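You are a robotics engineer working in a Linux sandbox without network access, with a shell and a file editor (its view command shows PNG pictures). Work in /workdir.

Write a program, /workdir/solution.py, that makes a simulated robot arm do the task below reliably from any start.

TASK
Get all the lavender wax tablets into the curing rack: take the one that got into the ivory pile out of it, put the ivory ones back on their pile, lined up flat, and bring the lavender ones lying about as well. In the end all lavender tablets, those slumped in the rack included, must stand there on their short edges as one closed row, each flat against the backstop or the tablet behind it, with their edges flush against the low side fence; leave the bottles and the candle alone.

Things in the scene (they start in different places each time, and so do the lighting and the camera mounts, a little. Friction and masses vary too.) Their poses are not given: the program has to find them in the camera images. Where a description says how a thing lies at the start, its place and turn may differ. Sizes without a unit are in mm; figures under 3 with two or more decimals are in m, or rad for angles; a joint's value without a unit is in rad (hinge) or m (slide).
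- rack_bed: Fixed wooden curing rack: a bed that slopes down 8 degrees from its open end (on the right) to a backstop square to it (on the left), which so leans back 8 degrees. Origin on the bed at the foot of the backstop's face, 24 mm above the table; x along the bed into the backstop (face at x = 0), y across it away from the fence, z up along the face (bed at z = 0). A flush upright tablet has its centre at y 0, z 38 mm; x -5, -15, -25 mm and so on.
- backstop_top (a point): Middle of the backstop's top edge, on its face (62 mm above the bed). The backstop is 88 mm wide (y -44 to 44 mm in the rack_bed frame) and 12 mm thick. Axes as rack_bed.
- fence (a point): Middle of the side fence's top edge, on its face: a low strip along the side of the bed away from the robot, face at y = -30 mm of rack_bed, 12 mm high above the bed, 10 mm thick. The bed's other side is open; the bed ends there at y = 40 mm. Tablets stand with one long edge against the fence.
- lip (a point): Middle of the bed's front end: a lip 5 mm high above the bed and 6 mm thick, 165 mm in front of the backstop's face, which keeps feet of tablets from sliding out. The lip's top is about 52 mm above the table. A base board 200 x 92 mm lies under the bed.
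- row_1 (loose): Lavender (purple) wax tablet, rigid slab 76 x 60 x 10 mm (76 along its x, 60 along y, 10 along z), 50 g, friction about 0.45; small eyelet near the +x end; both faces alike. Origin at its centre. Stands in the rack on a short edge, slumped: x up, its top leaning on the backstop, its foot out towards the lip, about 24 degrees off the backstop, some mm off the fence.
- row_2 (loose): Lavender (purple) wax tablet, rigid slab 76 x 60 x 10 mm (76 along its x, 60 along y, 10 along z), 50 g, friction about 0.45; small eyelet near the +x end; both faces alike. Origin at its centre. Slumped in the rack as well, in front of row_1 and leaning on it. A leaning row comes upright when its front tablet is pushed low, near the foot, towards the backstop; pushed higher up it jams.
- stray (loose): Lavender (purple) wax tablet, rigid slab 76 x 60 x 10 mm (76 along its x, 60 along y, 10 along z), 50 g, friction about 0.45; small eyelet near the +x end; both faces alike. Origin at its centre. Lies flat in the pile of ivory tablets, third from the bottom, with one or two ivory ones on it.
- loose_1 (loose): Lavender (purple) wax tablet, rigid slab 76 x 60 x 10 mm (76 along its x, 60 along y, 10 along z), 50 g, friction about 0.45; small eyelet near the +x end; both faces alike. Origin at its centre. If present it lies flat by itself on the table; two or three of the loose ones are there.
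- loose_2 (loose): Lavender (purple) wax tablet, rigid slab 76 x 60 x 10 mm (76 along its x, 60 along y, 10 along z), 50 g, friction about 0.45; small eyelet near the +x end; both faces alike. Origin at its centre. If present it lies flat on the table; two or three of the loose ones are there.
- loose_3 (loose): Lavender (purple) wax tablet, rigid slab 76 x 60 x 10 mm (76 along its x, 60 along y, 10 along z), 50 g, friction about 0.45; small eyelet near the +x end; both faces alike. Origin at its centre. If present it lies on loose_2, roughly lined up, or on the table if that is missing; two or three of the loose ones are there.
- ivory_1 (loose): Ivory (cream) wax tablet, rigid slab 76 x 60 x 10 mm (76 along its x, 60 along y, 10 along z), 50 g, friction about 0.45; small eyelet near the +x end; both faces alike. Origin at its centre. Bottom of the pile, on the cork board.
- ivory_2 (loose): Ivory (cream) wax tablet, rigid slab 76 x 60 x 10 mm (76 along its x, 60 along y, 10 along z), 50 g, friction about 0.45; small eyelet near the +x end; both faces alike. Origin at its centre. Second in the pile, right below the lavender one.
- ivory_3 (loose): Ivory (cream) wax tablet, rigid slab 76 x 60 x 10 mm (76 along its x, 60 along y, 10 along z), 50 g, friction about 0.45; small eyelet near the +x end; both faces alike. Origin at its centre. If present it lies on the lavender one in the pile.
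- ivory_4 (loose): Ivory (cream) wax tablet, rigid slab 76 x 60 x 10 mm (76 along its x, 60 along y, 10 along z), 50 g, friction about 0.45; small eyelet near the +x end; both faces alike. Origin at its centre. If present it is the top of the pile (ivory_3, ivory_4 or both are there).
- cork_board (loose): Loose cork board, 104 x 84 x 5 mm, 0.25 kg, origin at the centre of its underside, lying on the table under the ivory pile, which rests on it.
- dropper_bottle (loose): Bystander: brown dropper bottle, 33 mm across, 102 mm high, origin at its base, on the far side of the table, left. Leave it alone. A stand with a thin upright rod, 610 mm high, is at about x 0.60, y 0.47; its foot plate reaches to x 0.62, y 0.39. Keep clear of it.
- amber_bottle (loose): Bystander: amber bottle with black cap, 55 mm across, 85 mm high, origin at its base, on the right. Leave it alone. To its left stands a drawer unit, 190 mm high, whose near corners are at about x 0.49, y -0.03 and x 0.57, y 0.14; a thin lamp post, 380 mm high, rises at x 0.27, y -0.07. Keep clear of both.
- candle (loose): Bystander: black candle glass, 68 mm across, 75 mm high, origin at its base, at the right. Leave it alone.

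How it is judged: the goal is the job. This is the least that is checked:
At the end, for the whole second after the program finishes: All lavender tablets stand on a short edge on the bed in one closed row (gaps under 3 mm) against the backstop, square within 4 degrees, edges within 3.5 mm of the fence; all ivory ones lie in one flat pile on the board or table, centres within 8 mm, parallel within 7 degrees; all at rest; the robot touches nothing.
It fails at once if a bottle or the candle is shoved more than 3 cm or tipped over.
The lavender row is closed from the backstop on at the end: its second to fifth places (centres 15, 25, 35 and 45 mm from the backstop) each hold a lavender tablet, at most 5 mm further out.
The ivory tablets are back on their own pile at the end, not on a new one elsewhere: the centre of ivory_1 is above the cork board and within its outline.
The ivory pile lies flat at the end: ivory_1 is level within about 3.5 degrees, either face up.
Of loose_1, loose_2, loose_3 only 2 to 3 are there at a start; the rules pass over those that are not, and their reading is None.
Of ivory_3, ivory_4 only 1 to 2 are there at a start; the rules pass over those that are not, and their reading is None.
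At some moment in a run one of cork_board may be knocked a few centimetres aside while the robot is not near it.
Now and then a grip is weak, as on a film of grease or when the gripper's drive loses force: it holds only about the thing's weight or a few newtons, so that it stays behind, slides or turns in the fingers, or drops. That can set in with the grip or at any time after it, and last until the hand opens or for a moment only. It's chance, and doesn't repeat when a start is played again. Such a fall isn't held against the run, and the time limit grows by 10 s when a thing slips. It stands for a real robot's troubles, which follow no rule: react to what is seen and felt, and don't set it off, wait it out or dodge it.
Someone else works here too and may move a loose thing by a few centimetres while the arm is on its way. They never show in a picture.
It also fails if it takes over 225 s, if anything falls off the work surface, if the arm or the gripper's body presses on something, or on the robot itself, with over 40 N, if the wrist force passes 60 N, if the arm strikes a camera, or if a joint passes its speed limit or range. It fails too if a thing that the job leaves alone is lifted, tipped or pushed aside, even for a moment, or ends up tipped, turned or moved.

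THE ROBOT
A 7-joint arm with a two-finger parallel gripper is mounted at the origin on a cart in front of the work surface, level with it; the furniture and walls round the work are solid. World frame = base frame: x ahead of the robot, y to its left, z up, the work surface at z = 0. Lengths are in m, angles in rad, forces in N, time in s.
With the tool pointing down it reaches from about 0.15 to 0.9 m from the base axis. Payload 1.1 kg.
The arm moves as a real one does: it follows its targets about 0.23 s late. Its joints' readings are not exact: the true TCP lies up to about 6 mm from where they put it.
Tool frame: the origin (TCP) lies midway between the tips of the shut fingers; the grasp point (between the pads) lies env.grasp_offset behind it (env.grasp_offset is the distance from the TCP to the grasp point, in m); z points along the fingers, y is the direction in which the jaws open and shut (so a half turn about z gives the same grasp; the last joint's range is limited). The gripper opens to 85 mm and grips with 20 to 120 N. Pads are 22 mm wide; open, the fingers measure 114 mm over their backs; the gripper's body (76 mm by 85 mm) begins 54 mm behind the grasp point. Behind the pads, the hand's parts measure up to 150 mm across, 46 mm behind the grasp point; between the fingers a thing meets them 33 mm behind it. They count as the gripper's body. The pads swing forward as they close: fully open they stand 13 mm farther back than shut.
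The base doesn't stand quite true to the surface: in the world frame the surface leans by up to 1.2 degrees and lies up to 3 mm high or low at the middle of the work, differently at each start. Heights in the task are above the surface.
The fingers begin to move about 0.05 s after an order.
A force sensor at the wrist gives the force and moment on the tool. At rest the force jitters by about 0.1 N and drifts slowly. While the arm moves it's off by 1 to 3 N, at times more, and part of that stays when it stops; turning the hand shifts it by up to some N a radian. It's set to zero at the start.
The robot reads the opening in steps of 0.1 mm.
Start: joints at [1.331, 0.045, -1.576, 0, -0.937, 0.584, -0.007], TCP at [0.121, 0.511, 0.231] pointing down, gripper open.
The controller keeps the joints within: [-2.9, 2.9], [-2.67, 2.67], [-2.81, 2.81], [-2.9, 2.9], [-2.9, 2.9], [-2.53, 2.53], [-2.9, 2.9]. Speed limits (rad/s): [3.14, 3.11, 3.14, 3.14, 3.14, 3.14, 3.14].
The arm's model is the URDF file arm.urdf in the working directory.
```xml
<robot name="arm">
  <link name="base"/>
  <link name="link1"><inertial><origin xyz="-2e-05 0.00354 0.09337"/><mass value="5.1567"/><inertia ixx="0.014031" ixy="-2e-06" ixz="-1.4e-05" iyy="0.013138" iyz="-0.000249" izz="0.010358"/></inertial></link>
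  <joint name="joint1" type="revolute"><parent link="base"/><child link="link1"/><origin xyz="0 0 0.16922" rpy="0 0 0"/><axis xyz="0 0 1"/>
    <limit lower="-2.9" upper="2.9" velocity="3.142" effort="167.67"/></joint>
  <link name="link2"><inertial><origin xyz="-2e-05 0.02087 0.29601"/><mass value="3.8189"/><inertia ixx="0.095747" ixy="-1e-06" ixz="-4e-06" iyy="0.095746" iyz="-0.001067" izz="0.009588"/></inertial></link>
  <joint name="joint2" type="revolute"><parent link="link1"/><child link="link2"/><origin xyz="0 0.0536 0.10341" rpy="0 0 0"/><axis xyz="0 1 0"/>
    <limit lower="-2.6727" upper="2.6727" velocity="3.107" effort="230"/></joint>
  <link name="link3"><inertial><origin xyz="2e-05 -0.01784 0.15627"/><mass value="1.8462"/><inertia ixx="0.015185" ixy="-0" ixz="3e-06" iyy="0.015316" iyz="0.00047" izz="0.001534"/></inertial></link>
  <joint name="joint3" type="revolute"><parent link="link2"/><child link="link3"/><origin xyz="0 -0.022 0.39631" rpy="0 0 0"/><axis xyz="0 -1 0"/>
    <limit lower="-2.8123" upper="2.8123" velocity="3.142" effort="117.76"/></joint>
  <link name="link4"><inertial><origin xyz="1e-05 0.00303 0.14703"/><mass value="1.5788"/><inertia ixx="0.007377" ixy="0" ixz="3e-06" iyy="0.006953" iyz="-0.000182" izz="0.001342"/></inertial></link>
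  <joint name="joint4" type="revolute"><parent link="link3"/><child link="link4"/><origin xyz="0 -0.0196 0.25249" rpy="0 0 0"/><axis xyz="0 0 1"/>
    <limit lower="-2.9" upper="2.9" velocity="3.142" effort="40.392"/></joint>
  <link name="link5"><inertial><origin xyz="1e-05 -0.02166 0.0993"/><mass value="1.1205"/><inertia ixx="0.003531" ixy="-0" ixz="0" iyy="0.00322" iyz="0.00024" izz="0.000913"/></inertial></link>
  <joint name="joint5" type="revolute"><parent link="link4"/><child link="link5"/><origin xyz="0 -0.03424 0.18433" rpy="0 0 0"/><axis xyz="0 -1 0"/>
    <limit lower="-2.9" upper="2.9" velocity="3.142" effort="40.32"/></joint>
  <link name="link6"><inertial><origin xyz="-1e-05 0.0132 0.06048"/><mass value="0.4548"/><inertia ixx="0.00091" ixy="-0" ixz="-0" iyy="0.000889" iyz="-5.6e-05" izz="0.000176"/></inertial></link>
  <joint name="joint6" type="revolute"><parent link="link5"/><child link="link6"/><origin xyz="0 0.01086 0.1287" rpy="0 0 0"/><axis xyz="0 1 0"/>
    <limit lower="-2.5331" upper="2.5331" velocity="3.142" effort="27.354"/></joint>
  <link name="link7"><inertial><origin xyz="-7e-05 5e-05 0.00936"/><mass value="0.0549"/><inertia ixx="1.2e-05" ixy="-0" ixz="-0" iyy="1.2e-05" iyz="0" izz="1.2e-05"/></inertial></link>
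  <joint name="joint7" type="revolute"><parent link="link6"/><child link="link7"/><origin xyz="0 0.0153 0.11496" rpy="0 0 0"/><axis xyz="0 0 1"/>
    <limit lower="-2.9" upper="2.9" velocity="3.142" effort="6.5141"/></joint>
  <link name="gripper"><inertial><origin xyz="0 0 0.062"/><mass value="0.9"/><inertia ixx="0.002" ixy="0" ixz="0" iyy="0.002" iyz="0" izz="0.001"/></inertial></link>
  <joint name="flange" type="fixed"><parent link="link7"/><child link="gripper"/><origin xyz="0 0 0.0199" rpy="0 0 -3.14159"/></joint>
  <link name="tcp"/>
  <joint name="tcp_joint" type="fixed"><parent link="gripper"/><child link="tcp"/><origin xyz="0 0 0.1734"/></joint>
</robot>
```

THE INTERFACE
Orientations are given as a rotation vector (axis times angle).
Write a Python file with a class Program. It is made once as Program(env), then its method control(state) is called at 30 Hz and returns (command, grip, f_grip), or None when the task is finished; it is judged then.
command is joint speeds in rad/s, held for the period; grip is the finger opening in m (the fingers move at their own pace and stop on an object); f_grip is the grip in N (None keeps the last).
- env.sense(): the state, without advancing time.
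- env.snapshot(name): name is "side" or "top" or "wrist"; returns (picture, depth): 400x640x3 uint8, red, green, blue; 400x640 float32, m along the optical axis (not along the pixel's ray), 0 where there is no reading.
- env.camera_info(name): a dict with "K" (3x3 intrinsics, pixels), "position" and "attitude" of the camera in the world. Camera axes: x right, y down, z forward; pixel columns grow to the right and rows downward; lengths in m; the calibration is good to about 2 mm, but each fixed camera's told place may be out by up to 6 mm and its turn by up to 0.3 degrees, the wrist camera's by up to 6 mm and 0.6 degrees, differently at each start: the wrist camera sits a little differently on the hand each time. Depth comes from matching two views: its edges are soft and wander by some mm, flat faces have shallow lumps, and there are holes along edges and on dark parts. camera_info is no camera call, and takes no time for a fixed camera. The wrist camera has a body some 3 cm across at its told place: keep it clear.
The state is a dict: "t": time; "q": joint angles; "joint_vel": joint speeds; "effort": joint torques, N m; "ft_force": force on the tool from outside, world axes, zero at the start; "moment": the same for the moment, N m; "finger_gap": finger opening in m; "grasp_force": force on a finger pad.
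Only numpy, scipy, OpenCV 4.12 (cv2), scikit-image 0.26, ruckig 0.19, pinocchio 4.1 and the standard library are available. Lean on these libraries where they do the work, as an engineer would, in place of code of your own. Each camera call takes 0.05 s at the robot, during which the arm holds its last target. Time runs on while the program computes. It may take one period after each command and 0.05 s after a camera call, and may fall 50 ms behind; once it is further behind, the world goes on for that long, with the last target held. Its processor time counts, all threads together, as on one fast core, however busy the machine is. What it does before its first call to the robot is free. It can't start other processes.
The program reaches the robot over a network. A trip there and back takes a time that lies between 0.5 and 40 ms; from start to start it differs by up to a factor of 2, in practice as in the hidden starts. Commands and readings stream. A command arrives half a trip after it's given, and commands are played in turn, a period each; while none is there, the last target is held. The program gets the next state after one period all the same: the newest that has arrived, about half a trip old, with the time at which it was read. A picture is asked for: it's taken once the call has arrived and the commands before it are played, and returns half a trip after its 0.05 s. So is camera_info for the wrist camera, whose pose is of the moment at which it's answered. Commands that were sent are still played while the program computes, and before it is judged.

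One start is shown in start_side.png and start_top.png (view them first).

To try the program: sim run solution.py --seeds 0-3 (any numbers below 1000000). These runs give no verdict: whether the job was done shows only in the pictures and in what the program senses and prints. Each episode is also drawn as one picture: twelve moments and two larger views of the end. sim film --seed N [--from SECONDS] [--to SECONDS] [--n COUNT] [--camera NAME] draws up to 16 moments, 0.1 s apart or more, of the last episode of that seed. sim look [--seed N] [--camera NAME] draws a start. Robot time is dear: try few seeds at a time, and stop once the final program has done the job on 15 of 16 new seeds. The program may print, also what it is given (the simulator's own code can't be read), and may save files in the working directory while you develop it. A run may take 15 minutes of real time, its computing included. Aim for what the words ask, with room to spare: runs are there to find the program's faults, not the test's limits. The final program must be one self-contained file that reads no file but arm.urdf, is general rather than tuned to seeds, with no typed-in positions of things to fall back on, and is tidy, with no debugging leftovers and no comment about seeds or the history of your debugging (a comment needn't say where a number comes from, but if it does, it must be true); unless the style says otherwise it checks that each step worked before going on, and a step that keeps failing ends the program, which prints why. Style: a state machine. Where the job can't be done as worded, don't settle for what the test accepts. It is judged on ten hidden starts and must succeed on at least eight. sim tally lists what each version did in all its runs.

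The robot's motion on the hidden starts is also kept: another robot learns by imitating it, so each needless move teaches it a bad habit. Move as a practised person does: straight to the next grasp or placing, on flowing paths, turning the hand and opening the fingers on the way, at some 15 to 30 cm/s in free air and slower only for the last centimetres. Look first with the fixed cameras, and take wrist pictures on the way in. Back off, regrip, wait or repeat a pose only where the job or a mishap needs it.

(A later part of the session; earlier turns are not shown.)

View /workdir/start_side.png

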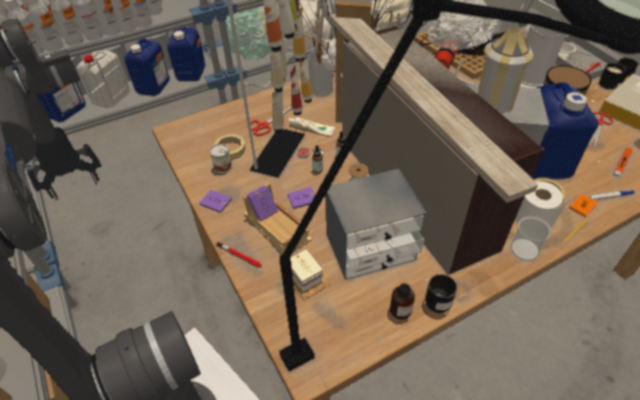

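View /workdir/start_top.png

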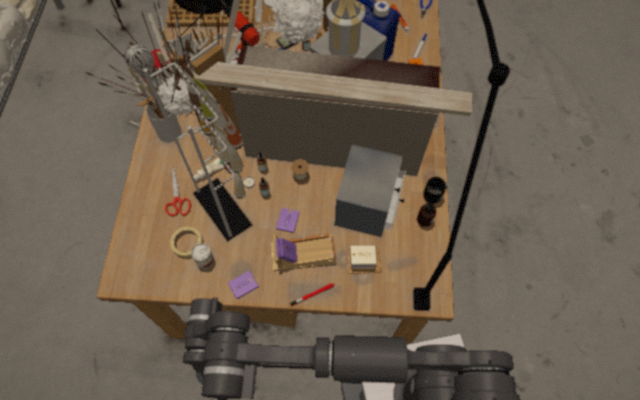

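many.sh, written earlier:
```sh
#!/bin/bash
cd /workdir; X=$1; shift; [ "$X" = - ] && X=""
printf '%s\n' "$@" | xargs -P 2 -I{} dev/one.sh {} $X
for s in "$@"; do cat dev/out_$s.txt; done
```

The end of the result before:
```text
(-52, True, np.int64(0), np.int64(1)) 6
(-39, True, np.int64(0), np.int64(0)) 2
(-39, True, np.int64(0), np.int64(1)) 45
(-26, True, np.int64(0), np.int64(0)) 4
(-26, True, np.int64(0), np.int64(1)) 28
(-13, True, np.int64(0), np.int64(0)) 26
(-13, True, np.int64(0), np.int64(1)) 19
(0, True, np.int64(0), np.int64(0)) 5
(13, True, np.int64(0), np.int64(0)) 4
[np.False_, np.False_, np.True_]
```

```bash
cd /workdir && PYTHONPATH=dev python - <<'P'
from ed import Ed
e=Ed()
e.rep('''        return min(filter(fits, self.stacks), key=lambda stack: plan_distance(stack.face, face), default=None)''',
'''        return min(filter(fits, self.stacks), default=None,
                   key=lambda stack: plan_distance(stack.face, face) - 0.02 * (stack is self.pile))''')
e.save()
import ast,re,collections
src=open('solution.py').read();t=ast.parse(src)
words=collections.Counter(re.findall(r'\w+',src))
for n in ast.walk(t):
    if isinstance(n,(ast.FunctionDef,ast.ClassDef)) and words[n.name]<2:print('unused def',n.name)
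    if isinstance(n,ast.Name) and isinstance(n.ctx,ast.Store) and words[n.id]<2:print('unused',n.id,n.lineno)
    if isinstance(n,ast.Attribute) and isinstance(n.ctx,ast.Store) and words[n.attr]<2:print('unused attr',n.attr)
    if isinstance(n,ast.alias) and words[n.asname or n.name]<2:print('import',n.name)
    if isinstance(n,ast.FunctionDef):
        st={x.id for x in ast.walk(n) if isinstance(x,ast.Name) and isinstance(x.ctx,ast.Store)}|{a.arg for a in n.args.args}
        ld={x.id for x in ast.walk(n) if isinstance(x,ast.Name) and isinstance(x.ctx,ast.Load)}
        if st-ld-{'_','self'}:print(n.name,st-ld-{'_','self'})
for i,l in enumerate(src.split('\n'),1):
    if len(l)>120:print(i,l)
P
```

```text
patches {'count'}
unused def Program
unused attr target_position
unused attr max_velocity
unused attr max_acceleration
unused attr max_jerk
134     direction = np.where(gap > 0, outside[nearest] / np.maximum(gap, 1e-9), excess[nearest] == deepest[nearest][:, None])
569                 if area > 600 and np.sum(cv2.drawContours(np.zeros_like(flat), [outline], 0, 1, -1) & flat) > 0.7 * area:
822             return is_level(face) and height > BOARD + THICK - 0.002 if stack is self.pile else stack.lavender == lavender
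902         mask[mask] = (view.height(points) > 0.007) & ~(self.over_rack(points) & (apply(inv(self.rack), points)[:, 2] < 0.006))
985         inside = (local[:, 2] > 0.05) & (local[:, 2] < 0.35) & (u >= 0) & (u < depth.shape[1]) & (v >= 0) & (v < depth.shape[0])
1010         return Obstacles(np.vstack([self.standing, posts, np.pad(np.vstack([low, self.surroundings]), ((0, 0), (0, 1)))]), boxes)
1453         self.mount = shifted(told, -mount_error(View(picture, depth, info["K"], told, np.eye(4)).sample(1, depth < 0.2)))
1582             path = self.route([shifted(goal, d * back) for d in (0.1, 0.06, 0.025, 0)], posture, obstacles, grasp.opening)
1610         if lavender and not grasp.to_rack and not self.failures[better] and self.rack_grasps(stack.face, scene.obstacles(), 1):
1664         touched = yield from self.follow(path, aim, (0.16, 0.08, 0.035), scene.rack[:3, 0], [(overrun + 0.002, CREEP_SPEED)])
1759             path = self.route([shifted(goal, d * UP) for d in (0.07, 0.05, 0.025, 0)], found[0], obstacles) if found else None
1778             return np.minimum(room, 0.006).max() + 0.2 * np.mean(room) + 3 * min(0, others.clearance(moved, outline).min())
1780         steps = [face[:3, :2] @ [r * np.cos(a), r * np.sin(a)] for r in (0.024, 0.034) for a in np.arange(12) * np.pi / 6]
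```

```bash
cd /workdir && PYTHONPATH=dev python - <<'P'
from ed import Ed
e=Ed()
e.rep("    count, labels, stats, _ = cv2","    _, labels, stats, _ = cv2")
e.rep('''    direction = np.where(gap > 0, outside[nearest] / np.maximum(gap, 1e-9), excess[nearest] == deepest[nearest][:, None])
''','''    way_out = excess[nearest] == deepest[nearest][:, None]
    direction = np.where(gap > 0, outside[nearest] / np.maximum(gap, 1e-9), way_out)
''')
e.rep('''                if area > 600 and np.sum(cv2.drawContours(np.zeros_like(flat), [outline], 0, 1, -1) & flat) > 0.7 * area:
''','''                if area < 600:
                    continue
                if np.sum(cv2.drawContours(np.zeros_like(flat), [outline], 0, 1, -1) & flat) > 0.7 * area:
''')
e.rep('''            return is_level(face) and height > BOARD + THICK - 0.002 if stack is self.pile else stack.lavender == lavender
''','''            if stack is self.pile:
                return is_level(face) and height > BOARD + THICK - 0.002
            return stack.lavender == lavender

''')
e.rep('''        mask[mask] = (view.height(points) > 0.007) & ~(self.over_rack(points) & (apply(inv(self.rack), points)[:, 2] < 0.006))
''','''        bed = self.over_rack(points) & (apply(inv(self.rack), points)[:, 2] < 0.006)
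        mask[mask] = (view.height(points) > 0.007) & ~bed
''')
e.rep('''        inside = (local[:, 2] > 0.05) & (local[:, 2] < 0.35) & (u >= 0) & (u < depth.shape[1]) & (v >= 0) & (v < depth.shape[0])
''','''        inside = (u >= 0) & (u < depth.shape[1]) & (v >= 0) & (v < depth.shape[0])
        inside &= (local[:, 2] > 0.05) & (local[:, 2] < 0.35)
''')
e.rep('''        return Obstacles(np.vstack([self.standing, posts, np.pad(np.vstack([low, self.surroundings]), ((0, 0), (0, 1)))]), boxes)
''','''        without_margin = np.pad(np.vstack([low, self.surroundings]), ((0, 0), (0, 1)))
        return Obstacles(np.vstack([self.standing, posts, without_margin]), boxes)
''')
e.rep('''        self.mount = shifted(told, -mount_error(View(picture, depth, info["K"], told, np.eye(4)).sample(1, depth < 0.2)))
''','''        on_hand = View(picture, depth, info["K"], told, np.eye(4)).sample(1, depth < 0.2)
        self.mount = shifted(told, -mount_error(on_hand))
''')
e.rep('''            path = self.route([shifted(goal, d * back) for d in (0.1, 0.06, 0.025, 0)], posture, obstacles, grasp.opening)
''','''            approach = [shifted(goal, d * back) for d in (0.1, 0.06, 0.025, 0)]
            path = self.route(approach, posture, obstacles, grasp.opening)
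''')
e.rep('''        if lavender and not grasp.to_rack and not self.failures[better] and self.rack_grasps(stack.face, scene.obstacles(), 1):
''','''        if (lavender and not grasp.to_rack and not self.failures[better]
                and self.rack_grasps(stack.face, scene.obstacles(), enough=1)):
''')
e.rep('''scene.rack[:3, 0], [(overrun + 0.002, CREEP_SPEED)])''','''scene.rack[:3, 0],
                                         [(overrun + 0.002, CREEP_SPEED)])''')
e.rep('''            path = self.route([shifted(goal, d * UP) for d in (0.07, 0.05, 0.025, 0)], found[0], obstacles) if found else None
''','''            approach = [shifted(goal, d * UP) for d in (0.07, 0.05, 0.025, 0)]
            path = self.route(approach, found[0], obstacles) if found else None
''')
e.rep('''            return np.minimum(room, 0.006).max() + 0.2 * np.mean(room) + 3 * min(0, others.clearance(moved, outline).min())
''','''            overlap = -min(0, others.clearance(moved, outline).min())
            return np.minimum(room, 0.006).max() + 0.2 * np.mean(room) - 3 * overlap
''')
e.rep('''        steps = [face[:3, :2] @ [r * np.cos(a), r * np.sin(a)] for r in (0.024, 0.034) for a in np.arange(12) * np.pi / 6]
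''','''        steps = [length * turned(face, way * np.pi / 6)[:3, 0] for length in (0.024, 0.034) for way in range(12)]
''')
e.save()
P
awk 'length>120' solution.py; OMP_NUM_THREADS=1 python dev/off.py | head -3; cp solution.py dev/v2.py; sim run solution.py --seeds 100-103
```

```text
0 0.19s rack (0.537,0.395,0.022,79) foot -0.055 8787
     (0.447,-0.087,0.053,118) ivory [(13, 2, 2.4)] rack [] flat [] 0.45s
     (0.657,0.241,0.018,44)  rack [] flat [(0, 0, 0.9), (13, 0, 1.2), (0, -3, 1.4), (-13, 0, 1.5)] 0.08s
seed 100: ran (46.92 s, 0.82 s of it while the program computed)
  peaks (forces smoothed over 0.04 s; joint_speed as a share of its limit): {'wrist_N': 18.56, 'joint_speed': 0.62}; upsets: ['cork_board knocked at 15.5 s']
  printed:
       6.9 s  2 tablets stand in the row
       9.5 s  holding 1 lavender
      12.1 s  3 tablets stand in the row
      14.8 s  holding 1 lavender
      15.4 s  stand: the tablet slipped out of the hand
      17.4 s  holding 1 lavender
      20.7 s  the row was not felt
      20.8 s  4 tablets stand in the row
      24.2 s  holding 1 lavender
      27.4 s  5 tablets stand in the row
      29.0 s  pick: the tablet lies elsewhere
      30.4 s  holding 1 ivory
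      35.9 s  holding 1 lavender
      38.8 s  6 tablets stand in the row
      42.0 s  holding 1 ivory
      44.5 s  3 tablets lie on the pile
      45.5 s  done: 6 lavender tablets in the row, 3 ivory ones on the pile
seed 101: ran (56.9 s, 2.26 s of it while the program computed)
  peaks (forces smoothed over 0.04 s; joint_speed as a share of its limit): {'wrist_N': 28.77, 'joint_speed': 0.62}; upsets: ['cork_board knocked at 32.2 s']
  printed:
       6.8 s  2 tablets stand in the row
       9.7 s  holding 1 lavender
      12.5 s  3 tablets stand in the row
      15.7 s  holding 1 lavender
      18.7 s  4 tablets stand in the row
      21.4 s  holding 1 ivory
      26.5 s  holding 1 lavender
      30.9 s  holding 1 lavender
      34.0 s  5 tablets stand in the row
      37.3 s  holding 1 ivory
      37.3 s  restack: no clear way to the pile
      41.0 s  holding 1 ivory
      41.0 s  restack: no clear way to the pile
      44.6 s  holding 1 ivory
      44.6 s  restack: no clear way to the pile
      48.2 s  holding 1 ivory
      48.2 s  restack: no clear way to the pile
      52.0 s  holding 1 ivory
      52.0 s  restack: no clear way to the pile
      55.6 s  holding 1 ivory
      55.6 s  giving up in restack: no clear way to the pile
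seed 102: ran (63.38 s, 2.2 s of it while the program computed)
  peaks (forces smoothed over 0.04 s; joint_speed as a share of its limit): {'wrist_N': 22.86, 'joint_speed': 0.61}; upsets: ['loose_1 was moved 26 mm at 2.0 s', 'cork_board knocked at 44.2 s']
  printed:
       6.9 s  2 tablets stand in the row
      10.1 s  holding 1 lavender
      13.1 s  3 tablets stand in the row
      16.1 s  holding 1 lavender
      19.0 s  4 tablets stand in the row
      21.6 s  holding 1 ivory
      27.6 s  holding 1 lavender
      33.3 s  holding 1 lavender
      37.1 s  holding 1 lavender
      41.1 s  holding 1 lavender
      44.0 s  5 tablets stand in the row
      45.6 s  pick: the tablet lies elsewhere
      47.3 s  holding 1 ivory
      50.2 s  restack: the pile is out of line
      52.2 s  holding 1 ivory
      56.0 s  pick: the stack is not as expected
      58.2 s  holding 1 ivory
      61.0 s  3 tablets lie on the pile
      61.9 s  done: 5 lavender tablets in the row, 3 ivory ones on the pile
seed 103: ran (50.13 s, 0.77 s of it while the program computed)
  peaks (forces smoothed over 0.04 s; joint_speed as a share of its limit): {'wrist_N': 24.35, 'joint_speed': 0.67}; upsets: ['loose_1 was moved 18 mm at 1.9 s', 'cork_board knocked at 28.2 s']
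  printed:
       6.9 s  2 tablets stand in the row
      10.1 s  holding 1 lavender
      13.2 s  3 tablets stand in the row
      16.1 s  holding 1 lavender
      21.9 s  holding 1 lavender
      24.7 s  4 tablets stand in the row
      28.3 s  holding 1 lavender
      31.4 s  5 tablets stand in the row
      33.9 s  holding 1 ivory
      38.8 s  holding 1 lavender
      41.8 s  6 tablets stand in the row
      43.5 s  pick: the tablet lies elsewhere
      45.1 s  holding 1 ivory
      47.8 s  3 tablets lie on the pile
      48.7 s  done: 6 lavender tablets in the row, 3 ivory ones on the pile
seed 100 drawn, picture: /workdir/pics/film_61_100.png
seed 101 drawn, picture: /workdir/pics/film_61_101.png
seed 102 drawn, picture: /workdir/pics/film_61_102.png
seed 103 drawn, picture: /workdir/pics/film_61_103.png
4 run
```

```bash
cd /workdir && dev/many.sh - 101 102
```

View /workdir/pics/film_61_101.png

View /workdir/pics/film_61_102.png

```text
seed 101: ran (44.18 s, 1.15 s of it while the program computed)
  peaks (forces smoothed over 0.04 s; joint_speed as a share of its limit): {'wrist_N': 29.3, 'joint_speed': 0.62}; upsets: ['cork_board knocked at 34.0 s']
          row front [-20.2   0.3  38. ] tilt 0.4
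       6.9 s  2 tablets stand in the row
       9.7 s  holding 1 lavender
          row front [-29.9   0.6  38. ] tilt 0.2
      12.5 s  3 tablets stand in the row
      15.7 s  holding 1 lavender
          row front [-40.    0.2  38. ] tilt 0.3
      18.7 s  4 tablets stand in the row
      21.4 s  holding 1 ivory
      25.4 s  pick: the tablet is not in view
      28.3 s  holding 1 lavender
      32.9 s  holding 1 lavender
          row front [-50.3   0.   38. ] tilt 0.1
      35.9 s  5 tablets stand in the row
      39.4 s  holding 1 ivory
      41.8 s  3 tablets lie on the pile
      42.7 s  done: 5 lavender tablets in the row, 3 ivory ones on the pile
seed 101 drawn, picture: /workdir/pics/film_62_101.png
version 29, dev/t_101.py: 1 runs, on seeds 101; peak wrist force 29 N, highest fall 0 mm, largest shift of a thing to be left alone 41 mm
seed 102: ran (44.99 s, 1.29 s of it while the program computed)
  peaks (forces smoothed over 0.04 s; joint_speed as a share of its limit): {'wrist_N': 22.6, 'joint_speed': 0.61}; upsets: ['loose_1 was moved 26 mm at 2.0 s']
          row front [-20.2   0.2  38. ] tilt 0.5
       6.9 s  2 tablets stand in the row
       9.9 s  holding 1 lavender
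          row front [-30.    0.7  38. ] tilt 0.3
      13.0 s  3 tablets stand in the row
      16.0 s  holding 1 lavender
          row front [-40.2   0.7  38. ] tilt 0.1
      18.9 s  4 tablets stand in the row
      21.5 s  holding 1 ivory
      27.5 s  holding 1 lavender
      33.7 s  holding 1 lavender
          row front [-50.2   0.   38. ] tilt 0.2
      36.9 s  5 tablets stand in the row
      39.5 s  holding 1 ivory
      42.6 s  3 tablets lie on the pile
      43.5 s  done: 5 lavender tablets in the row, 3 ivory ones on the pile
seed 102 drawn, picture: /workdir/pics/film_63_102.png
version 28, dev/t_102.py: 1 runs, on seeds 102; peak wrist force 23 N, highest fall 1 mm, largest shift of a thing to be left alone 0 mm
```

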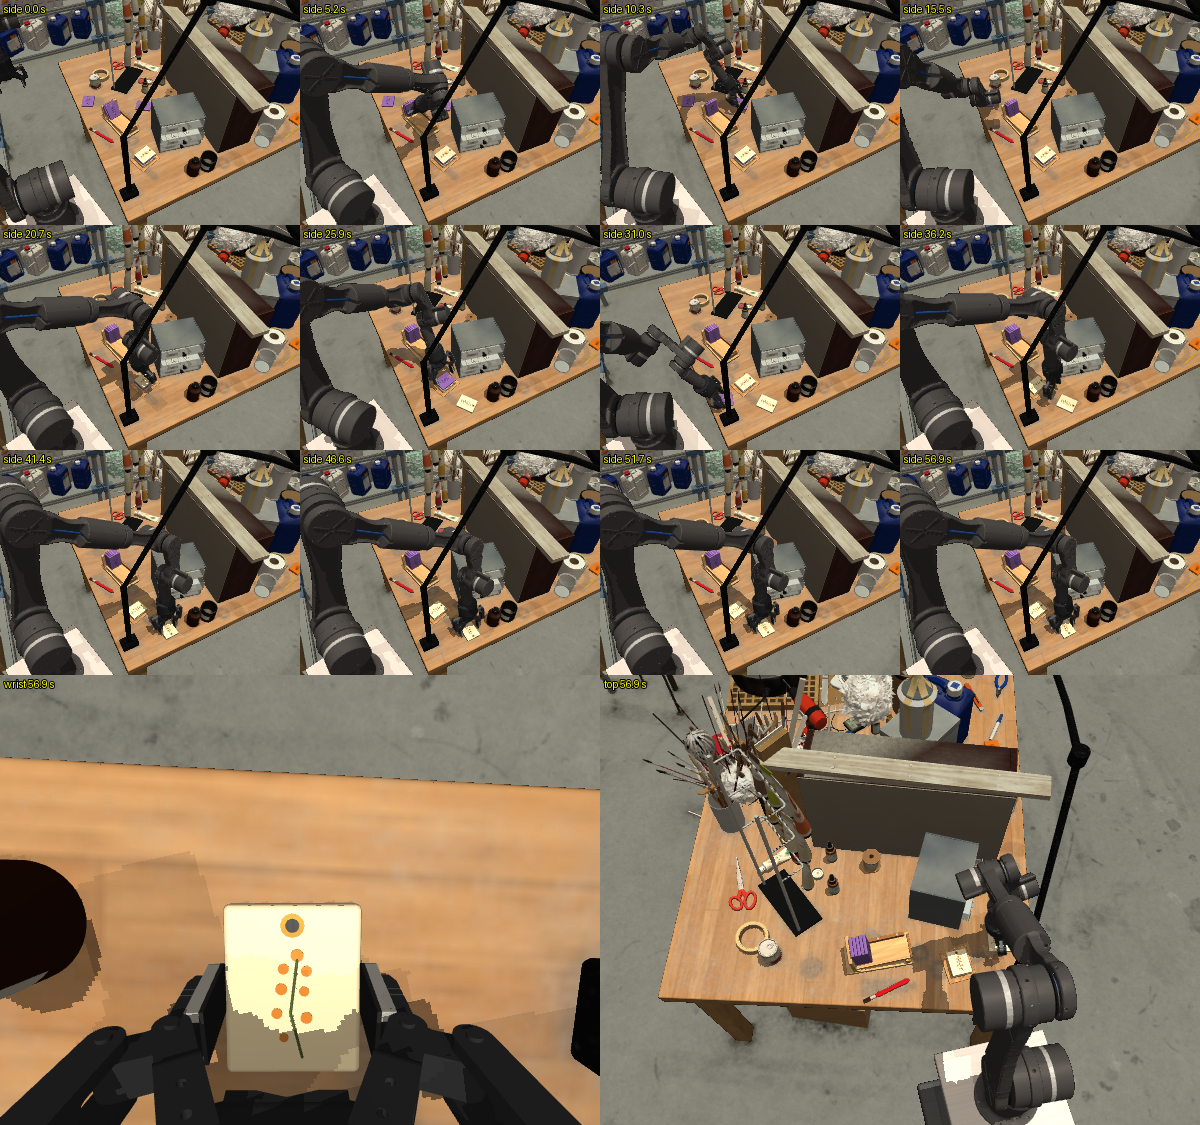

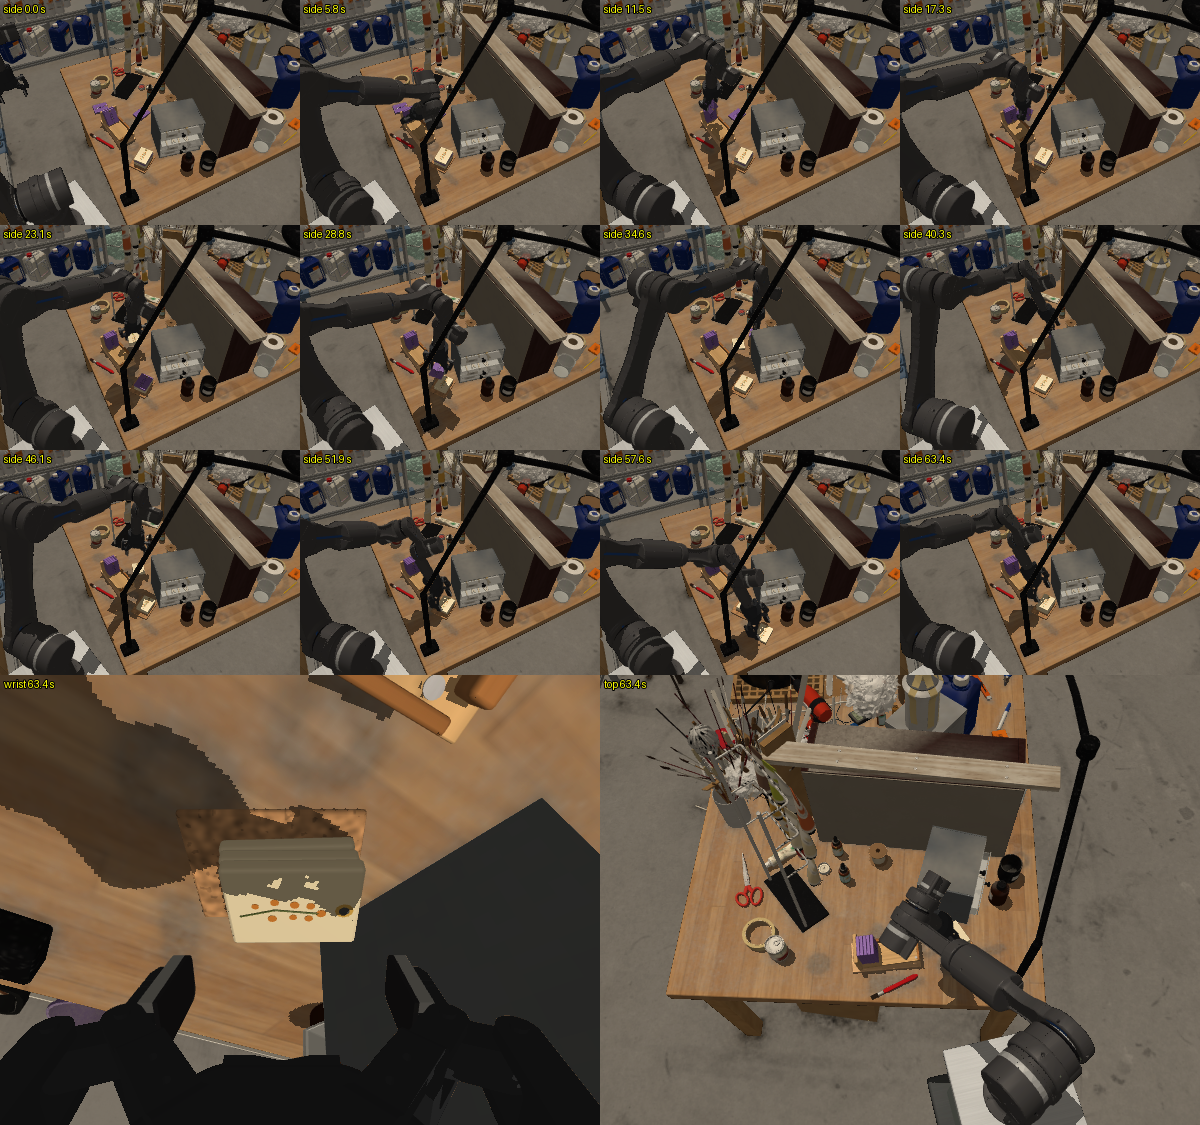

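```bash
cd /workdir && cat > dev/q.py <<'E'
from rb import *
k,t=sys.argv[1],float(sys.argv[2])
p,d=rebuild(k,t);sc=p.scene;sc.row_closed=True;p.stray_in_pile=False
for s in sc.stacks:print(off.desc(s.face),s.lavender,s.layers,s.seen)
st=sc.stacks[1];f0=sc.pile.face.copy()
for dx,dy,a in [(0,0,0),(-.01,0,0),(0,-.01,0),(-.01,-.01,.1),(.01,.01,-.1),(-.02,-.02,0)]:
  sc.pile.face=S.turned(S.shifted(f0,[dx,dy,0]),a);ob=sc.obstacles();print('pile',off.desc(sc.pile.face))
  print('  places',{(w,round(np.degrees(l))):len(p.pile_places(S.Grasp(w*np.pi/2,l,1).load(False),ob,p.q)) for w in (0,1) for l in S.FLAT_LEANS})
  q0=p.q
  for c,g,q in p.flat_grasps(st,1,ob):
    p.load=g.load(False);p.q=q;p.leave_along(.028*S.UP);o2=sc.obstacles(without=st);r=[]
    for _,turn,post in p.pile_places(p.load,o2,q):
        goal=p.lay_pose(S.turned(sc.pile.face,turn),p.load);at=lambda al,up:S.shifted(goal,up*S.UP-al*goal[:3,2])
        ap=[at(0.06, 0.015), at(0.028, 0.012), at(0.007, 0.009), at(0, 0.004), at(0, -0.0007)]
        r.append((post.round(1),p.route(ap,post,o2) is not None))
    print('  ',round(c,1),round(np.degrees(g.turn)),round(np.degrees(g.lean)),q.round(1),r)
  p.q=q0;p.load=None
E
OMP_NUM_THREADS=1 python dev/q.py 101 39.3
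```

```text
(0.391,0.024,0.024,-179) False 2 38.4583
(0.433,-0.123,0.009,-68) False 1 39.1083
pile (0.391,0.024,0.024,-179)
  places {(0, 0): 1, (0, 13): 0, (0, -13): 0, (0, 26): 0, (0, -26): 0, (0, 38): 0, (0, -38): 0, (1, 0): 2, (1, 13): 1, (1, -13): 1, (1, 26): 1, (1, -26): 1, (1, 38): 1, (1, -38): 1}
   2.3 -90 26 [-0.1  0.5 -1.6 -0.2 -1.1  0.3  2.7] [(array([ 0.5,  0.1, -2.1, -0.5, -0.8,  0.3,  2.3]), True)]
   5.9 0 26 [ 0.1  0.  -2.3 -0.6 -0.7  0.1  1.7] []
   6.1 0 13 [-0.1  0.1 -2.  -0.3 -1.1 -0.2  1.3] []
   6.2 0 38 [ 0.3  0.1 -2.3 -0.9 -0.7  0.2  2.2] []
   7.5 -180 -38 [ 0.3  0.1 -2.3 -0.9 -0.7  0.2 -1. ] []
   7.5 -180 -26 [ 0.1  0.  -2.3 -0.6 -0.7  0.1 -1.4] []
   7.7 -180 -13 [-0.1  0.1 -2.  -0.3 -1.1 -0.2 -1.9] []
pile (0.381,0.024,0.024,-179)
  places {(0, 0): 1, (0, 13): 0, (0, -13): 0, (0, 26): 0, (0, -26): 0, (0, 38): 0, (0, -38): 0, (1, 0): 2, (1, 13): 1, (1, -13): 1, (1, 26): 1, (1, -26): 1, (1, 38): 1, (1, -38): 1}
   2.3 -90 26 [-0.1  0.5 -1.6 -0.2 -1.1  0.3  2.7] [(array([ 0.5,  0.1, -2.1, -0.5, -0.9,  0.3,  2.3]), True)]
   5.9 0 26 [ 0.1  0.  -2.3 -0.6 -0.7  0.1  1.7] []
   6.1 0 13 [-0.1  0.1 -2.  -0.3 -1.1 -0.2  1.3] []
   6.2 0 38 [ 0.3  0.1 -2.3 -0.9 -0.7  0.2  2.2] []
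   7.5 -180 -38 [ 0.3  0.1 -2.3 -0.9 -0.7  0.2 -1. ] []
   7.5 -180 -26 [ 0.1  0.  -2.3 -0.6 -0.7  0.1 -1.4] []
   7.7 -180 -13 [-0.1  0.1 -2.  -0.3 -1.1 -0.2 -1.9] []
pile (0.391,0.014,0.024,-179)
  places {(0, 0): 1, (0, 13): 0, (0, -13): 0, (0, 26): 0, (0, -26): 0, (0, 38): 1, (0, -38): 1, (1, 0): 2, (1, 13): 1, (1, -13): 1, (1, 26): 1, (1, -26): 1, (1, 38): 1, (1, -38): 1}
   2.3 -90 26 [-0.1  0.5 -1.6 -0.2 -1.1  0.3  2.7] [(array([ 0.4,  0.1, -2.1, -0.5, -0.8,  0.3,  2.3]), True)]
   3.6 0 38 [ 0.3  0.1 -2.3 -0.9 -0.7  0.2  2.2] [(array([-0.1, -0.4, -2.6,  0.3, -1. , -0.8, -0.4]), True)]
   5.5 -180 -38 [ 0.3  0.1 -2.3 -0.9 -0.7  0.2 -1. ] [(array([-0.1, -0.4, -2.6,  0.3, -1. , -0.8,  2.7]), True)]
   5.9 0 26 [ 0.1  0.  -2.3 -0.6 -0.7  0.1  1.7] []
   6.1 0 13 [-0.1  0.1 -2.  -0.3 -1.1 -0.2  1.3] []
   7.5 -180 -26 [ 0.1  0.  -2.3 -0.6 -0.7  0.1 -1.4] []
   7.7 -180 -13 [-0.1  0.1 -2.  -0.3 -1.1 -0.2 -1.9] []
pile (0.381,0.014,0.024,-174)
  places {(0, 0): 1, (0, 13): 0, (0, -13): 0, (0, 26): 0, (0, -26): 0, (0, 38): 0, (0, -38): 0, (1, 0): 2, (1, 13): 1, (1, -13): 1, (1, 26): 1, (1, -26): 1, (1, 38): 1, (1, -38): 1}
   2.3 -90 26 [-0.1  0.5 -1.6 -0.2 -1.1  0.3  2.7] [(array([ 0.5,  0. , -2.2, -0.5, -0.8,  0.3,  2.2]), True)]
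   5.9 0 26 [ 0.1  0.  -2.3 -0.6 -0.7  0.1  1.7] []
   6.1 0 13 [-0.1  0.1 -2.  -0.3 -1.1 -0.2  1.3] []
   6.2 0 38 [ 0.3  0.1 -2.3 -0.9 -0.7  0.2  2.2] []
   7.5 -180 -38 [ 0.3  0.1 -2.3 -0.9 -0.7  0.2 -1. ] []
   7.5 -180 -26 [ 0.1  0.  -2.3 -0.6 -0.7  0.1 -1.4] []
   7.7 -180 -13 [-0.1  0.1 -2.  -0.3 -1.1 -0.2 -1.9] []
pile (0.401,0.034,0.024,175)
  places {(0, 0): 1, (0, 13): 1, (0, -13): 0, (0, 26): 0, (0, -26): 0, (0, 38): 0, (0, -38): 0, (1, 0): 2, (1, 13): 1, (1, -13): 1, (1, 26): 1, (1, -26): 1, (1, 38): 1, (1, -38): 1}
   2.0 0 13 [-0.1  0.1 -2.  -0.3 -1.1 -0.2  1.3] [(array([ 0.1, -0.2, -2.3, -0.1, -0.9, -0.1,  0.3]), True)]
   2.3 -90 26 [-0.1  0.5 -1.6 -0.2 -1.1  0.3  2.7] [(array([ 0.5,  0.2, -2. , -0.4, -0.9,  0.4,  2.3]), True)]
   5.9 0 26 [ 0.1  0.  -2.3 -0.6 -0.7  0.1  1.7] []
   6.2 0 38 [ 0.3  0.1 -2.3 -0.9 -0.7  0.2  2.2] []
   7.5 -180 -38 [ 0.3  0.1 -2.3 -0.9 -0.7  0.2 -1. ] []
   7.5 -180 -26 [ 0.1  0.  -2.3 -0.6 -0.7  0.1 -1.4] []
   7.7 -180 -13 [-0.1  0.1 -2.  -0.3 -1.1 -0.2 -1.9] []
pile (0.371,0.004,0.024,-179)
  places {(0, 0): 1, (0, 13): 0, (0, -13): 0, (0, 26): 0, (0, -26): 0, (0, 38): 0, (0, -38): 0, (1, 0): 2, (1, 13): 1, (1, -13): 1, (1, 26): 1, (1, -26): 1, (1, 38): 1, (1, -38): 1}
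   2.3 -90 26 [-0.1  0.5 -1.6 -0.2 -1.1  0.3  2.7] [(array([ 0.4,  0. , -2.2, -0.5, -0.8,  0.3,  2.3]), True)]
   5.9 0 26 [ 0.1  0.  -2.3 -0.6 -0.7  0.1  1.7] []
   6.1 0 13 [-0.1  0.1 -2.  -0.3 -1.1 -0.2  1.3] []
   6.2 0 38 [ 0.3  0.1 -2.3 -0.9 -0.7  0.2  2.2] []
   7.5 -180 -38 [ 0.3  0.1 -2.3 -0.9 -0.7  0.2 -1. ] []
   7.5 -180 -26 [ 0.1  0.  -2.3 -0.6 -0.7  0.1 -1.4] []
   7.7 -180 -13 [-0.1  0.1 -2.  -0.3 -1.1 -0.2 -1.9] []
```

```bash
cd /workdir && python dev/lg.py 101 23.5 26.6 p; PYTHONPATH=dev python - <<'P'
from ed import Ed
e=Ed()
e.rep('''        self.corners = np.array([corners for _, corners in boxes])
''','''        self.corners = np.array([corners for _, corners in boxes])
        self.slack = 0.0

    def widened(self, slack):
        """The same obstacles, grown all round."""
        wider = copy(self)
        wider.slack = slack
        return wider
''')
e.rep('''        return distance, direction

    def clearance(self''','''        return distance - self.slack, direction

    def clearance(self''')
e.rep('''from dataclasses''','''from copy import copy
from dataclasses''')
e.rep('''MAX_TRIES = 6''','''REGRIP_COST = 5.0                   # costs of grasps are roughly in seconds
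MAX_TRIES = 6''')
e.rep('''    def flat_grasps(self, stack, layers, obstacles):''','''    def flat_grasps(self, stack, layers, obstacles, enough=4):''')
e.rep('''places[0][0] if places else 5''','''places[0][0] if places else REGRIP_COST''')
e.rep('''            if sum(option[0] < 5 for option in found) >= 4:''','''            if sum(option[0] < REGRIP_COST for option in found) >= enough:''')
e.rep('''    def table_places(self, load, obstacles):
        """(support, posture) on the bare table, roomy ones first; lavender is laid so that it can be racked next."""''',
'''    def leads_on(self, face, load, obstacles):
        """Whether a load that is laid down with this face can be taken to its place with the next grip."""
        if load.lavender:
            return bool(self.rack_grasps(face, obstacles, enough=1))
        grasps = self.flat_grasps(Stack(face, False, load.layers * THICK), load.layers, obstacles, enough=1)
        return any(cost < REGRIP_COST for cost, _, _ in grasps)

    def table_places(self, load, obstacles, regrip, skip):
        """(support, posture) on the bare table but for the nearest few spots, roomy ones first."""''')
e.rep('''free_spots(tcp[:3, 3], 0.054), 16):''','''free_spots(tcp[:3, 3], 0.054), skip, skip + 16):''')
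e.rep('''(not load.lavender or self.rack_grasps(face, obstacles, 1)):''','''(not regrip or self.leads_on(face, load, obstacles.widened(0.004))):''')
e.rep('''        """Lay the load on a free part of the table."""
        load, obstacles, self.errand = self.load, self.scene.obstacles(), "lay_aside"
''','''        """Lay the load on a free part of the table, to get at what lay under it or to grip it anew."""
        load, obstacles, self.errand = self.load, self.scene.obstacles(), "lay_aside"
        regrip = load.lavender or not self.layers_to_take(self.scene.pile)
''')
e.rep('''islice(self.table_places(load, obstacles), 6):''','''islice(self.table_places(load, obstacles, regrip, skip=2 * self.regrips), 6):''')
e.rep('''                    raise Mishap("what was laid down is not all there", "search")
''','''                    raise Mishap("what was laid down is not all there", "search")
                self.regrips += regrip
                if self.regrips > MAX_TRIES:
                    raise Mishap("no grip takes the tablet to its place", None)
''')
e.rep('''            self.racked = scene.row
            self.failures.clear()
''','''            self.racked, self.regrips = scene.row, 0
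            self.failures.clear()
''')
e.rep('''        self.report(f"{pile.layers} tablets lie''','''        self.regrips = 0
        self.report(f"{pile.layers} tablets lie''')
e.rep('''        self.failures = Counter()''','''        self.regrips = 0            # since a tablet last reached its place
        self.failures = Counter()''')
e.rep('''        return np.sum(on_face & (beyond > 0.006) & (beyond < 0.025)) > 12
''','''        xy = np.column_stack([x, y])
        taller = cKDTree(xy[(z > 0.003) & (beyond < 0.04)])        # the sides of other things pass every layer
        return np.sum(taller.query(xy[on_face & (beyond > 0.006) & (beyond < 0.025)])[0] > 0.008) > 12
''')
e.rep('''misfit < 0.012 and 0.014 < plan''','''misfit < 0.009 and 0.016 < plan''')
e.rep('''        yield from self.settle()
        yield from self.set_fingers(grasp.width - 2.5''','''        yield from self.settle()
        self.grip = grasp.width - 2.5 * SQUEEZE
        yield
        self.locate([scene.pile])       # from here the arm seldom hides it
        yield from self.set_fingers(grasp.width - 2.5''')
e.rep('''self.set_fingers(grasp.width - 2.5 * SQUEEZE)''','''self.set_fingers(self.grip)''')
e.save()
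P
cat >> dev/hook.py <<'E'
_nm=Scene.note_moved
def _moved(s,view,st):
    f=st.face.copy();_nm(s,view,st)
    if st.face is not None and plan_distance(f,st.face)>0:print('      moved','pile' if st is s.pile else st.lavender,np.round((st.face-f)[:2,3]*1000),round(np.degrees(apart(f,st.face)[1])))
Scene.note_moved=_moved
E
python -c "
from scipy.spatial import cKDTree as K;import numpy as np
print(K(np.zeros((0,2))).query(np.ones((3,2))),K(np.zeros((0,2))).query(np.ones((0,2))),K(np.zeros((2,2))).query(np.ones((0,2))))"
```

View /workdir/pics/a.png

```text
23.8 lay_aside [471.9 320.5  23.1] [87.4  8.   0.5] [([433.0, -122.5, 10.2], -67.8, 9.9)] False
24.7 pick [471.9 320.5  23.1] [87.4  8.   0.5] [([433.2, -122.1, 10.3], -68.3, 10.0)] False
25.0 pick [471.9 320.5  23.1] [87.4  8.   0.5] [([433.0, -121.5, 10.1], -68.3, 9.9)] False
25.2 pick [471.9 320.5  23.1] [87.4  8.   0.5] [] False
26.5 search [471.9 320.5  23.1] [87.4  8.   0.5] [([427.7, 13.4, 35.1], -178.0, 34.9)] False
(array([inf, inf, inf]), array([0, 0, 0])) (array([], dtype=float64), array([], dtype=int64)) (array([], dtype=float64), array([], dtype=int64))
```

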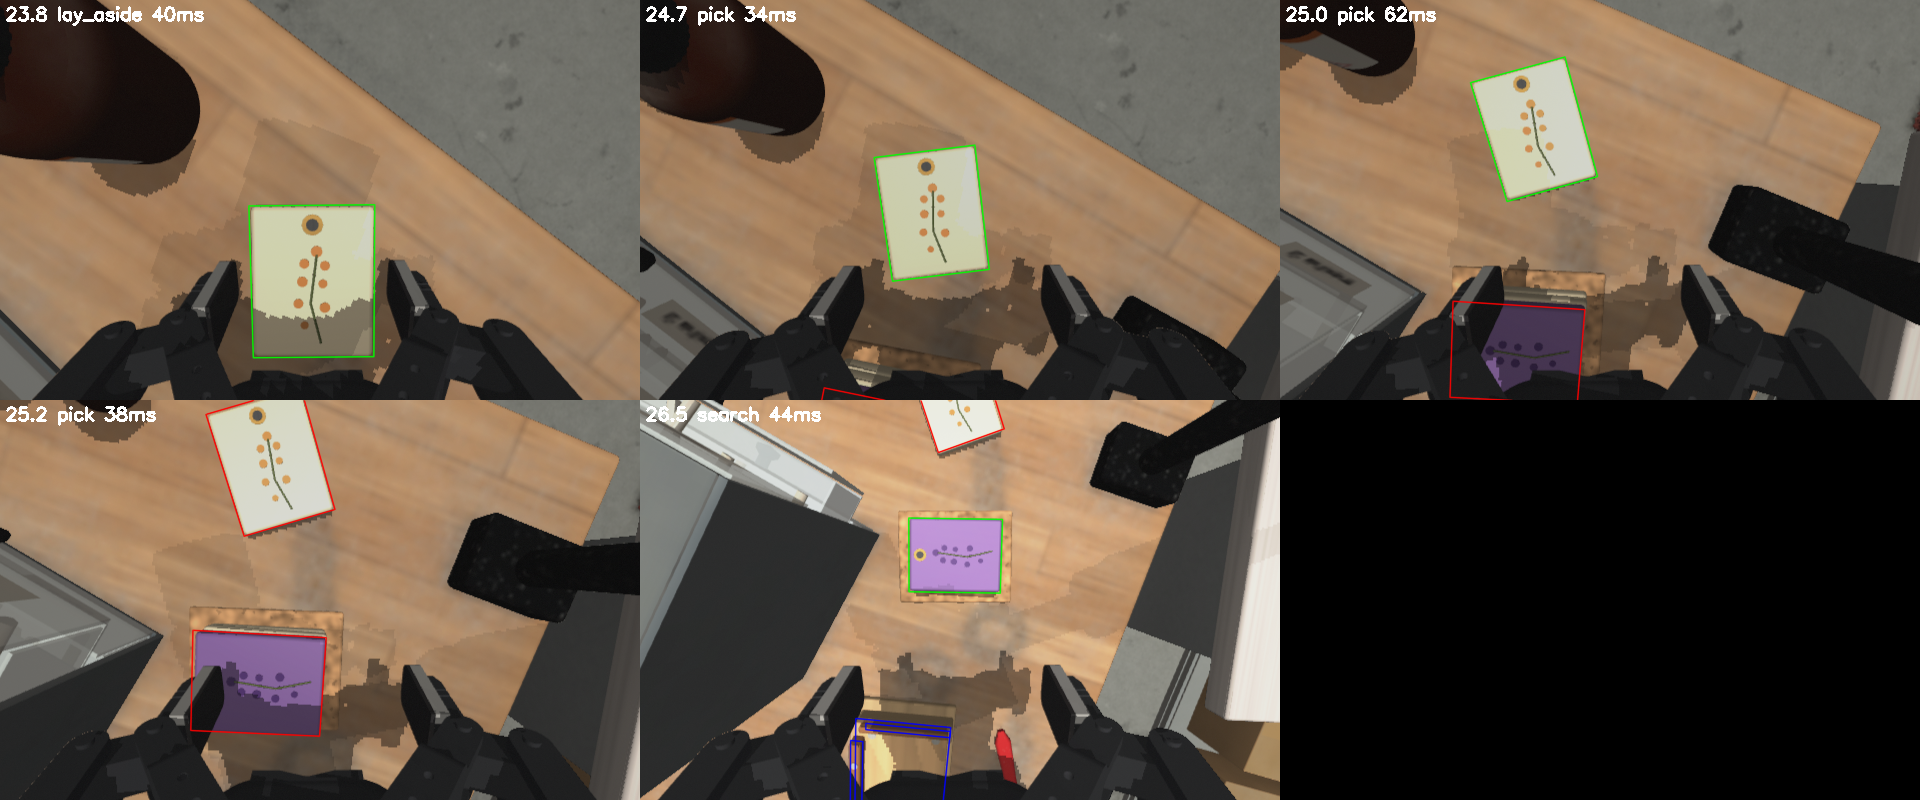

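```bash
cd /workdir && PYTHONPATH=dev python - <<'P'
from ed import Ed
e=Ed()
e.rep('''        def aim(last):
            view = self.look()
            if stack not in''','''        def aim(last):
            if last and stack.seen > self.now - 0.3:
                return grasp.tcp(stack.face)
            view = self.look()
            if stack not in''')
e.rep("stack.seen > self.now - 3 and","stack.seen > self.now - 6 and")
e.rep("(0.13, 0.075, 0.04), gap","(0.13, 0.08, 0.045, 0.03), gap")
e.save()
P
sed -i 's/-P 2/-P 3/' dev/many.sh; dev/many.sh - 101 103 104 105 106 107
```

```text
seed 101: ran (42.5 s, 1.11 s of it while the program computed)
  peaks (forces smoothed over 0.04 s; joint_speed as a share of its limit): {'wrist_N': 28.58, 'joint_speed': 0.62}; upsets: ['cork_board knocked at 32.4 s']
          row front [-20.2   0.3  38. ] tilt 0.4
       6.9 s  2 tablets stand in the row
       9.8 s  holding 1 lavender
          row front [-30.    0.1  38. ] tilt 0.1
      12.6 s  3 tablets stand in the row
      15.8 s  holding 1 lavender
          row front [-40.1   0.1  38. ] tilt 0.3
      18.8 s  4 tablets stand in the row
      21.4 s  holding 1 ivory
      26.8 s  holding 1 lavender
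      31.1 s  holding 1 lavender
          row front [-50.3   0.7  38. ] tilt 0.1
      34.2 s  5 tablets stand in the row
          moved pile [-38.  16.] 2
      37.7 s  holding 1 ivory
      40.1 s  3 tablets lie on the pile
      41.0 s  done: 5 lavender tablets in the row, 3 ivory ones on the pile
seed 101 drawn, picture: /workdir/pics/film_64_101.png
version 30, dev/t_101.py: 1 runs, on seeds 101; peak wrist force 29 N, highest fall 0 mm, largest shift of a thing to be left alone 41 mm
seed 103: ran (49.99 s, 1.16 s of it while the program computed)
  peaks (forces smoothed over 0.04 s; joint_speed as a share of its limit): {'wrist_N': 24.4, 'joint_speed': 0.68}; upsets: ['loose_1 was moved 18 mm at 1.9 s', 'cork_board knocked at 28.2 s']
          row front [-19.8   0.   38. ] tilt 0.2
       6.8 s  2 tablets stand in the row
       9.9 s  holding 1 lavender
          row front [-30.3   0.2  38. ] tilt 0.2
      13.0 s  3 tablets stand in the row
      15.9 s  holding 1 lavender
      22.3 s  holding 1 lavender
          row front [-39.8  -0.1  38. ] tilt 0.0
      25.2 s  4 tablets stand in the row
      28.4 s  holding 1 lavender
          row front [-50.2   0.3  38. ] tilt 0.1
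      31.6 s  5 tablets stand in the row
          moved pile [-5. 25.] 5
      34.1 s  holding 1 ivory
      39.1 s  holding 1 lavender
          row front [-59.9   0.1  37.9] tilt 0.4
      42.1 s  6 tablets stand in the row
      45.1 s  holding 1 ivory
      47.6 s  3 tablets lie on the pile
      48.5 s  done: 6 lavender tablets in the row, 3 ivory ones on the pile
seed 103 drawn, picture: /workdir/pics/film_65_103.png
version 32, dev/t_103.py: 1 runs, on seeds 103; peak wrist force 24 N, highest fall 0 mm, largest shift of a thing to be left alone 22 mm
seed 104: ran (51.34 s, 0.79 s of it while the program computed)
  peaks (forces smoothed over 0.04 s; joint_speed as a share of its limit): {'wrist_N': 23.82, 'joint_speed': 0.66}; upsets: ['cork_board knocked at 23.9 s']
          row front [-20.7   0.2  38. ] tilt 0.9
       6.8 s  2 tablets stand in the row
       9.3 s  holding 1 lavender
      15.8 s  holding 1 lavender
          row front [-30.1   0.4  38. ] tilt 0.2
      19.1 s  3 tablets stand in the row
      21.8 s  holding 1 lavender
      27.2 s  holding 1 lavender
          row front [-40.1   0.3  38. ] tilt 0.1
      30.3 s  4 tablets stand in the row
      32.9 s  holding 1 ivory
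      37.4 s  pick: from close by there is room for a grip that saves regripping
      39.4 s  holding 1 lavender
          row front [-49.9   0.1  38. ] tilt 0.1
      42.4 s  5 tablets stand in the row
      45.8 s  holding 1 ivory
      48.9 s  3 tablets lie on the pile
      49.8 s  done: 5 lavender tablets in the row, 3 ivory ones on the pile
seed 104 drawn, picture: /workdir/pics/film_66_104.png
version 31, dev/t_104.py: 1 runs, on seeds 104; peak wrist force 24 N, highest fall 0 mm, largest shift of a thing to be left alone 24 mm
seed 105: ran (43.92 s, 0.72 s of it while the program computed)
  peaks (forces smoothed over 0.04 s; joint_speed as a share of its limit): {'wrist_N': 25.76, 'joint_speed': 0.67}; upsets: ['loose_1 was moved 29 mm at 18.0 s']
          row front [-19.9   0.1  38. ] tilt 0.3
       7.0 s  2 tablets stand in the row
       9.6 s  holding 1 lavender
      13.8 s  holding 1 lavender
          row front [-29.8   1.3  38.1] tilt 0.4
      16.6 s  3 tablets stand in the row
      18.7 s  pick: the tablet lies elsewhere
      20.4 s  holding 1 lavender
          row front [-40.    0.2  38. ] tilt 0.3
      23.9 s  4 tablets stand in the row
      26.9 s  holding 1 ivory
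      32.7 s  holding 1 lavender
          row front [-50.1   0.3  38. ] tilt 0.1
      35.6 s  5 tablets stand in the row
      38.8 s  holding 1 ivory
      41.5 s  3 tablets lie on the pile
      42.4 s  done: 5 lavender tablets in the row, 3 ivory ones on the pile
seed 105 drawn, picture: /workdir/pics/film_67_105.png
version 35, dev/t_105.py: 1 runs, on seeds 105; peak wrist force 26 N, highest fall 0 mm, largest shift of a thing to be left alone 0 mm
seed 106: ran (37.93 s, 0.4 s of it while the program computed)
  peaks (forces smoothed over 0.04 s; joint_speed as a share of its limit): {'wrist_N': 16.45, 'joint_speed': 0.66}
          row front [-19.9   0.2  38. ] tilt 0.0
       6.9 s  2 tablets stand in the row
      10.1 s  holding 1 lavender
          row front [-30.    0.2  38. ] tilt 0.1
      13.1 s  3 tablets stand in the row
      16.1 s  holding 1 lavender
          row front [-39.9   0.3  38. ] tilt 0.1
      19.3 s  4 tablets stand in the row
      22.0 s  holding 2 ivory
      26.7 s  holding 1 lavender
          row front [-50.    0.2  38. ] tilt 0.3
      29.7 s  5 tablets stand in the row
      32.8 s  holding 2 ivory
      35.5 s  4 tablets lie on the pile
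      36.4 s  done: 5 lavender tablets in the row, 4 ivory ones on the pile
seed 106 drawn, picture: /workdir/pics/film_68_106.png
version 33, dev/t_106.py: 1 runs, on seeds 106; peak wrist force 16 N, highest fall 0 mm, largest shift of a thing to be left alone 1 mm
seed 107: ran (42.17 s, 0.92 s of it while the program computed)
  peaks (forces smoothed over 0.04 s; joint_speed as a share of its limit): {'wrist_N': 20.97, 'joint_speed': 0.61}; upsets: ['cork_board knocked at 15.1 s']
          row front [-20.4   0.5  38. ] tilt 0.4
       6.9 s  2 tablets stand in the row
       9.8 s  holding 1 lavender
          row front [-30.    0.8  38. ] tilt 0.1
      12.7 s  3 tablets stand in the row
      15.5 s  holding 1 lavender
          row front [-39.9   1.6  38. ] tilt 0.1
      18.2 s  4 tablets stand in the row
      21.2 s  holding 1 ivory
      26.3 s  holding 1 lavender
      31.1 s  holding 1 lavender
          row front [-49.8   0.1  38. ] tilt 0.2
      34.5 s  5 tablets stand in the row
      37.1 s  holding 1 ivory
      39.8 s  3 tablets lie on the pile
      40.6 s  done: 5 lavender tablets in the row, 3 ivory ones on the pile
seed 107 drawn, picture: /workdir/pics/film_69_107.png
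version 34, dev/t_107.py: 1 runs, on seeds 107; peak wrist force 21 N, highest fall 0 mm, largest shift of a thing to be left alone 13 mm
```

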